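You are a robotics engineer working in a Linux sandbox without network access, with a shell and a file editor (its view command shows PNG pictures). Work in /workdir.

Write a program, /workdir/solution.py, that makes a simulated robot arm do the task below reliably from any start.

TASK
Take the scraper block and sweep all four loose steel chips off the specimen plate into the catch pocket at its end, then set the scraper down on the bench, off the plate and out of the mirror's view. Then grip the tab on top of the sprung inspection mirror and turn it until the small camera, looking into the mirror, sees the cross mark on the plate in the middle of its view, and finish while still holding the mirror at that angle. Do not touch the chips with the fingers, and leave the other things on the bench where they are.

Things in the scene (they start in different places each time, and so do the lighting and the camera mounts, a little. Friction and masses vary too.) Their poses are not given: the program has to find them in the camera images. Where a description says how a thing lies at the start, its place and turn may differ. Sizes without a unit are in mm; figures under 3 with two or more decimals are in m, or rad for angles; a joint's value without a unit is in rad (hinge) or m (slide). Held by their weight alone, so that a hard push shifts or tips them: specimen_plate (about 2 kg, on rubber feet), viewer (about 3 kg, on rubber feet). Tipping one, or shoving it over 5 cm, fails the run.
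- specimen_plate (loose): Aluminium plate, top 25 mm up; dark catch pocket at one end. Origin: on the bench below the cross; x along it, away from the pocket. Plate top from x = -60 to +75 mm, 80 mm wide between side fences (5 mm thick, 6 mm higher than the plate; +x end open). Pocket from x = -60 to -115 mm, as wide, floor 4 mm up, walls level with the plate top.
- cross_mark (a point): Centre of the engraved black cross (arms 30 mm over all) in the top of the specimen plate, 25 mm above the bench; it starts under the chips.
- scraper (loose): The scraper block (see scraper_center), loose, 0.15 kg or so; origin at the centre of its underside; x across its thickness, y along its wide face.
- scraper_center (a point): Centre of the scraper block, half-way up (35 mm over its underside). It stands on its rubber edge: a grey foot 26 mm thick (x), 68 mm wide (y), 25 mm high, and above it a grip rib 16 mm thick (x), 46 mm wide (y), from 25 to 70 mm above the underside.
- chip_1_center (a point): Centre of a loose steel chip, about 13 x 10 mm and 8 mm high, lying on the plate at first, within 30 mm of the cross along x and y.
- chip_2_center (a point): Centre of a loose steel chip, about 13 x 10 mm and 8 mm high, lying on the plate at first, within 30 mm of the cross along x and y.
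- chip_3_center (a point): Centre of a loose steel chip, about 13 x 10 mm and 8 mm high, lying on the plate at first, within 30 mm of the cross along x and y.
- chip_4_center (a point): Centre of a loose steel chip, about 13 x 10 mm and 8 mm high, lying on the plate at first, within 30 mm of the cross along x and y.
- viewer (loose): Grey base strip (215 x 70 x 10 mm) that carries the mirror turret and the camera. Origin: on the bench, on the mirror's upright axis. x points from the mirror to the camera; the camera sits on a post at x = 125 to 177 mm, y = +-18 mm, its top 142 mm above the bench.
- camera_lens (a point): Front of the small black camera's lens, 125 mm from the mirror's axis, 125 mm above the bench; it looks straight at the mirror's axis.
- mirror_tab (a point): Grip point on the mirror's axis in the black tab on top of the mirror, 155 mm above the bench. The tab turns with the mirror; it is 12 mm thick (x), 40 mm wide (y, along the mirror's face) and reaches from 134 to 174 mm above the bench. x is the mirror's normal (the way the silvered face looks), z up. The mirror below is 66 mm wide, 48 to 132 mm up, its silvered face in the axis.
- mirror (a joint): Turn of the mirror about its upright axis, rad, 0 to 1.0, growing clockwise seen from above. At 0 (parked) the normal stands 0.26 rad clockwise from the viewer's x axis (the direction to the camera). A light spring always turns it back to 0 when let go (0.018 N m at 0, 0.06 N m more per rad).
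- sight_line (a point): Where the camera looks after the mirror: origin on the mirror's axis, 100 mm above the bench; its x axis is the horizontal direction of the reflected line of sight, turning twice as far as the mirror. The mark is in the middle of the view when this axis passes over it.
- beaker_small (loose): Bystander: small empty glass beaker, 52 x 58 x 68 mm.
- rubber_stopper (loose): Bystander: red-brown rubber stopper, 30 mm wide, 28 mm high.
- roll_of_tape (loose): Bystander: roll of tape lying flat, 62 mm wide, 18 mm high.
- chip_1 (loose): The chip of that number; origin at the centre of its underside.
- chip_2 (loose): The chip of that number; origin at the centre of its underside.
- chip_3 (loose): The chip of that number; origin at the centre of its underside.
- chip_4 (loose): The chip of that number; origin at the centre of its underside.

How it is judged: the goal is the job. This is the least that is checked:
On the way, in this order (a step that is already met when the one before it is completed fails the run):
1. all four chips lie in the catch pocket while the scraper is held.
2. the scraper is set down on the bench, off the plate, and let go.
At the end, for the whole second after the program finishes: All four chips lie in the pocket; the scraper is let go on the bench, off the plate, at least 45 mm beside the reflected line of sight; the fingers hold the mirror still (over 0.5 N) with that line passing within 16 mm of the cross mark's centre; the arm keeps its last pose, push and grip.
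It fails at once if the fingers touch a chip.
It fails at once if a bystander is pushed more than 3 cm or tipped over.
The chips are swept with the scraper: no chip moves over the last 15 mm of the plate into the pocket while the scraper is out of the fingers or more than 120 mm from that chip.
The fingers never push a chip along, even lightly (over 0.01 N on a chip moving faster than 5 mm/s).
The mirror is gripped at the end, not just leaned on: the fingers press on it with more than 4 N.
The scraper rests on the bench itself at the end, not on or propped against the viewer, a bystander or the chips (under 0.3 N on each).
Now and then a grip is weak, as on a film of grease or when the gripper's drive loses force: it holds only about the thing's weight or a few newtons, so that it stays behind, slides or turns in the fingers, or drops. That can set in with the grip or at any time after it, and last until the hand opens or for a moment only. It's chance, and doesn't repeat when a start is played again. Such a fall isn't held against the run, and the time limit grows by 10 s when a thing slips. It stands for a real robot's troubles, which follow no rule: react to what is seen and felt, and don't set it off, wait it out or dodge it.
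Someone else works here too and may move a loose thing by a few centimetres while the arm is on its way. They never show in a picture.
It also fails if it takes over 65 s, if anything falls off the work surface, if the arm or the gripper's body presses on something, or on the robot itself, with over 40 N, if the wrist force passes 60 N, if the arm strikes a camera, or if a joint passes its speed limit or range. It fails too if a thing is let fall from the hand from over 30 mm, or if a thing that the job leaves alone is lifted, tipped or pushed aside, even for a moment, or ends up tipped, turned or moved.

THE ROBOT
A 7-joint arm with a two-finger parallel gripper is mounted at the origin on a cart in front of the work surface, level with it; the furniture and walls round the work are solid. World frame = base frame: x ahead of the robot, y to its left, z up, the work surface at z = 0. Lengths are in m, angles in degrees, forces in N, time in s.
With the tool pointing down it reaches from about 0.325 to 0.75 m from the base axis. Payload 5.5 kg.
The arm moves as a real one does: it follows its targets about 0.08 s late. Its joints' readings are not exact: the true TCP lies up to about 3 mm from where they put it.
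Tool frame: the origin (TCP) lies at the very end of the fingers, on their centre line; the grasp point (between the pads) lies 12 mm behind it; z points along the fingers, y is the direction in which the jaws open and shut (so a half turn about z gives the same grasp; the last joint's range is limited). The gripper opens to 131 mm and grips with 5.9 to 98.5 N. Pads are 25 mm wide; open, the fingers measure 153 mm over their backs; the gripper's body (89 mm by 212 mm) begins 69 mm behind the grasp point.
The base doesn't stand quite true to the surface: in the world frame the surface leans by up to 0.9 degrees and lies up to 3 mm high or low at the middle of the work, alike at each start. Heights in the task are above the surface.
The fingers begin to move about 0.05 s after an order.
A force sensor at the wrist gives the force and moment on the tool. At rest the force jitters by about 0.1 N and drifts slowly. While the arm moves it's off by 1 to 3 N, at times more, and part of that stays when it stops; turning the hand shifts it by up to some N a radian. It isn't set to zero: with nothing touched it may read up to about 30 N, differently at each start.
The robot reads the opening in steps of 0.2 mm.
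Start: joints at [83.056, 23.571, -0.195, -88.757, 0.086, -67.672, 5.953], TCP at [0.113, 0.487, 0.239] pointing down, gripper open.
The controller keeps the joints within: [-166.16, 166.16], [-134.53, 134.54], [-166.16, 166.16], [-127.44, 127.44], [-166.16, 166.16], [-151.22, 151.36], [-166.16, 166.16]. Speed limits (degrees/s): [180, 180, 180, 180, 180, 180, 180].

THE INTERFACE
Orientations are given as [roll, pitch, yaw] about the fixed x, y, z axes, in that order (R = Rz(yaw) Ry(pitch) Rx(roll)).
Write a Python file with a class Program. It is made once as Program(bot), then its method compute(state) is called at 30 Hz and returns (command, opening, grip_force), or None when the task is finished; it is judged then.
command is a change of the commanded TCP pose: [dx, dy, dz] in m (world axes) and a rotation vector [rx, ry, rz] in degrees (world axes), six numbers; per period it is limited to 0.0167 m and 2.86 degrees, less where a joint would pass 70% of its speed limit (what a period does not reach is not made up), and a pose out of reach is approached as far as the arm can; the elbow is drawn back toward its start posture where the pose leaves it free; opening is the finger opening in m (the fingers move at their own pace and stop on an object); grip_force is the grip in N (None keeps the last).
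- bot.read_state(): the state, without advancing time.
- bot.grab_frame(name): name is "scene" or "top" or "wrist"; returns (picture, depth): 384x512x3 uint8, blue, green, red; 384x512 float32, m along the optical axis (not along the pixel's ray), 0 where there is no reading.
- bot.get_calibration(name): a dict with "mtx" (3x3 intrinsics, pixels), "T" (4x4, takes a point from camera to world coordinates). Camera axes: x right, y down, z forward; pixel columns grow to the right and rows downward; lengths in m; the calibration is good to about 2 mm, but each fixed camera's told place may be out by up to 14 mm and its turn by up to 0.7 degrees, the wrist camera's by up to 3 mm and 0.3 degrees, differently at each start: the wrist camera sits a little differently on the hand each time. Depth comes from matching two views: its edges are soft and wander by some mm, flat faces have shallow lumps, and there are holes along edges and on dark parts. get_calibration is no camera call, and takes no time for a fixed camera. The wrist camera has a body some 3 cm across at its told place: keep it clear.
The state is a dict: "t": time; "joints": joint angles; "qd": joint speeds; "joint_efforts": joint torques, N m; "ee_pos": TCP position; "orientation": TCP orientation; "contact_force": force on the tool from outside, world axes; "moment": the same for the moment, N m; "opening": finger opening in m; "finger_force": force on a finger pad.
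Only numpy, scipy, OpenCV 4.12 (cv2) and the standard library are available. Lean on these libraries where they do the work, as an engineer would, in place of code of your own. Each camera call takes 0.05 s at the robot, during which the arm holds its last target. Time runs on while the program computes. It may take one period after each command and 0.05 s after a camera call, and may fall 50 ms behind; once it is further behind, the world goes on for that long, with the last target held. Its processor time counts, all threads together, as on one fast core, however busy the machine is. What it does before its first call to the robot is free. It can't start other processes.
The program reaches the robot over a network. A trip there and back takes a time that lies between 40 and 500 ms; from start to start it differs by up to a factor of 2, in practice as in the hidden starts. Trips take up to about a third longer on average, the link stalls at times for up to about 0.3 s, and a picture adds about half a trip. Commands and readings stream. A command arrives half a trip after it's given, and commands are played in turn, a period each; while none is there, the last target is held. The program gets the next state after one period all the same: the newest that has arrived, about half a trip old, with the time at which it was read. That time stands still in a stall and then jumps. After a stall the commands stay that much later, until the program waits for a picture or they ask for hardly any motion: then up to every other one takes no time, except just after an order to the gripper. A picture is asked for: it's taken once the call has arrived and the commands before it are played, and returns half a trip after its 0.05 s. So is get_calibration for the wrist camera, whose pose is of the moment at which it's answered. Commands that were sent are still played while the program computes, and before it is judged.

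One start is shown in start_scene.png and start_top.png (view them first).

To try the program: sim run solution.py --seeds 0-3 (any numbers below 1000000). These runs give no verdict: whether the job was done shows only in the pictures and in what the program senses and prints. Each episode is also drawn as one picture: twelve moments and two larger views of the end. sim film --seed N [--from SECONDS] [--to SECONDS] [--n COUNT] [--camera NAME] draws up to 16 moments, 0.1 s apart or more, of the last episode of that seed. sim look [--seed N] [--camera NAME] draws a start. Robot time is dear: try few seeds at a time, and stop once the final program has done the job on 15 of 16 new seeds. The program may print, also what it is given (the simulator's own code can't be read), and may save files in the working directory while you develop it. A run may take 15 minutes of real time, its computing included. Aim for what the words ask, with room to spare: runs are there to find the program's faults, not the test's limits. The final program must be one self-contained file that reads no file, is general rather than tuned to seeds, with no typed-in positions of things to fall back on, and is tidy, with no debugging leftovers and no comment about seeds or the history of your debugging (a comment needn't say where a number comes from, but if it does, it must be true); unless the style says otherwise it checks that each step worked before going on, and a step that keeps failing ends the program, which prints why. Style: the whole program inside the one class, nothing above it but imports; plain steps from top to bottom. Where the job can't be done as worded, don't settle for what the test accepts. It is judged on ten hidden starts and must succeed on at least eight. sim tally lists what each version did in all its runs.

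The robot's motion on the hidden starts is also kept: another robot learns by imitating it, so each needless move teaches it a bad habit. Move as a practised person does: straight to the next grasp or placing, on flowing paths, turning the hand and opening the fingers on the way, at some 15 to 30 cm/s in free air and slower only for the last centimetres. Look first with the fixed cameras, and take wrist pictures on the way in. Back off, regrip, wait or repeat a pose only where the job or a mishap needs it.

View /workdir/start_scene.png

View /workdir/start_top.png

```bash
cd /workdir; ls -la; sim --help; sim run --help; sim look --help; sim film --help; python3 -V; nproc; python3 -c "import matplotlib"
```

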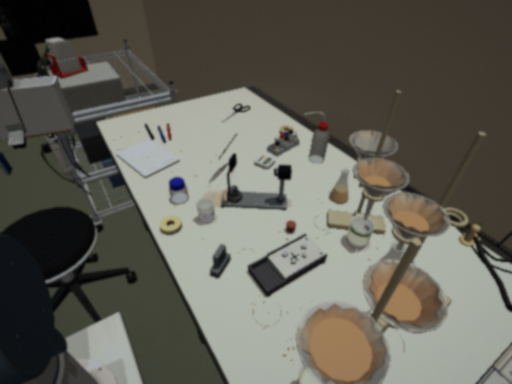

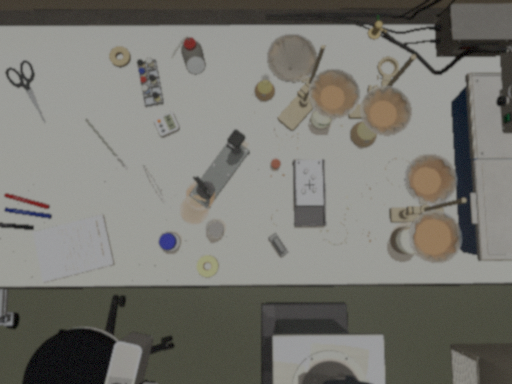

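```text
total 504
drwxr-xr-x  3 agent agent   4096 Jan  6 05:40 .
drwxr-xr-x 23 root  root    4096 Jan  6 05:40 ..
drwxr-xr-x  2 agent agent   4096 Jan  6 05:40 pics
-rw-r--r--  1 agent agent 233121 Jan  1  1970 start_scene.png
-rw-r--r--  1 agent agent 266414 Jan  1  1970 start_top.png
usage: sim [-h] {run,look,film,tally} ...

positional arguments:
  {run,look,film,tally}

options:
  -h, --help            show this help message and exit
usage: sim run [-h] [--seeds SEEDS] [--film] program

positional arguments:
  program

options:
  -h, --help     show this help message and exit
  --seeds SEEDS
  --film
usage: sim look [-h] [--seed SEED] [--camera CAMERA]

options:
  -h, --help       show this help message and exit
  --seed SEED
  --camera CAMERA
usage: sim film [-h] [--seed SEED] [--from START] [--to STOP] [--n N]
                [--camera CAMERA]

options:
  -h, --help       show this help message and exit
  --seed SEED
  --from START
  --to STOP
  --n N
  --camera CAMERA
Python 3.13.15
4
Traceback (most recent call last):
  File "<string>", line 1, in <module>
    import matplotlib
ModuleNotFoundError: No module named 'matplotlib'
```

```bash
cd /workdir; mkdir -p d; for s in 1 2; do sim look --seed $s; done; sim look --seed 1 --camera wrist; ls pics; sim tally
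cat > grab.py <<'E'
import numpy as np, pickle, os, time
class Program:
    def __init__(s, bot):
        s.bot=bot
        d={}
        print(bot.read_state())
        for n in ("top","scene","wrist"):
            d[n]=bot.grab_frame(n)+(bot.get_calibration(n),)
            print(n,d[n][2],bot.read_state()['t'])
        d['state']=bot.read_state()
        k=len([f for f in os.listdir('/workdir/d') if f.startswith('s')])
        pickle.dump(d,open('/workdir/d/s%d_%d.pkl'%(k,time.time_ns()%100000),'wb'))
    def compute(s,st): return None
E
sim run grab.py --seeds 0; ls d pics
```

```text
picture: /workdir/pics/look_1.png
picture: /workdir/pics/look_2.png
picture: /workdir/pics/look_3.png
look_1.png
look_2.png
look_3.png
no runs yet
seed 0: ran (1.72 s)
  peaks (forces smoothed over 0.04 s; joint_speed as a share of its limit): {'wrist_N': 0.13, 'joint_speed': 0.0}
  printed:
    {'t': 0.0, 'joints': array([ 83.06423052,  23.57542952,  -0.11656491, -89.14166054,
             0.15797445, -67.67313819,   5.95537287]), 'qd': array([-0.09391049, -0.09805198, -0.08608616,  0.00173509,  0.0540494 ,
            0.1857143 ,  0.01749687]), 'joint_efforts': array([-8.93531276e-01, -8.36448518e+01, -5.12499772e+00,  2.19035339e+01,
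           -1.92225221e+00, -4.18716078e-02,  7.12069779e-03]), 'ee_pos': array([0.11178025, 0.48381884, 0.23613404]), 'orientation': array([-179.94192066,    0.39838822,   76.94155459]), 'contact_force': array([ 2.50784533,  4.62639624, -7.73685828]), 'moment': array([ 0.12271519, -0.15241173, -0.05268616]), 'finger_force': 0.0, 'opening': 0.13117499999999999}
    top {'mtx': array([[479.20343267,   0.        , 254.53730052],
           [  0.        , 479.20343267, 188.68937724],
           [  0.        ,   0.        ,   1.        ]]), 'T': array([[-0.00304212, -0.99062861,  0.13654924,  0.40941067],
           [-0.99999301,  0.00271687, -0.00256824,  0.2470496 ],
           [ 0.00217319, -0.13655609, -0.99062996,  1.41857837],
           [ 0.        ,  0.        ,  0.        ,  1.        ]])} 0.0917
    scene {'mtx': array([[305.32820229,   0.        , 259.09668528],
           [  0.        , 305.32820229, 190.98859898],
           [  0.        ,   0.        ,   1.        ]]), 'T': array([[ 0.82057556, -0.40192872,  0.40633614,  0.21819949],
           [-0.57018158, -0.52673908,  0.63042756, -0.31534539],
           [-0.03935382, -0.74899883, -0.66140156,  0.67139613],
           [ 0.        ,  0.        ,  0.        ,  1.        ]])} 0.2083
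    wrist {'mtx': array([[374.698436  ,   0.        , 248.69560039],
           [  0.        , 374.698436  , 189.62650441],
           [  0.        ,   0.        ,   1.        ]]), 'T': array([[ 9.74242423e-01, -2.17204121e-01, -6.06141087e-02,
             1.20366756e-01],
           [-2.25503213e-01, -9.38433515e-01, -2.61707543e-01,
             5.64379553e-01],
           [-3.83540752e-05,  2.68635267e-01, -9.63241969e-01,
             4.16289558e-01],
           [ 0.00000000e+00,  0.00000000e+00,  0.00000000e+00,
             1.00000000e+00]])} 0.3917
1 run
d:
s0_27035.pkl

pics:
look_1.png
look_2.png
look_3.png
```

View /workdir/pics/look_1.png

View /workdir/pics/look_2.png

View /workdir/pics/look_3.png

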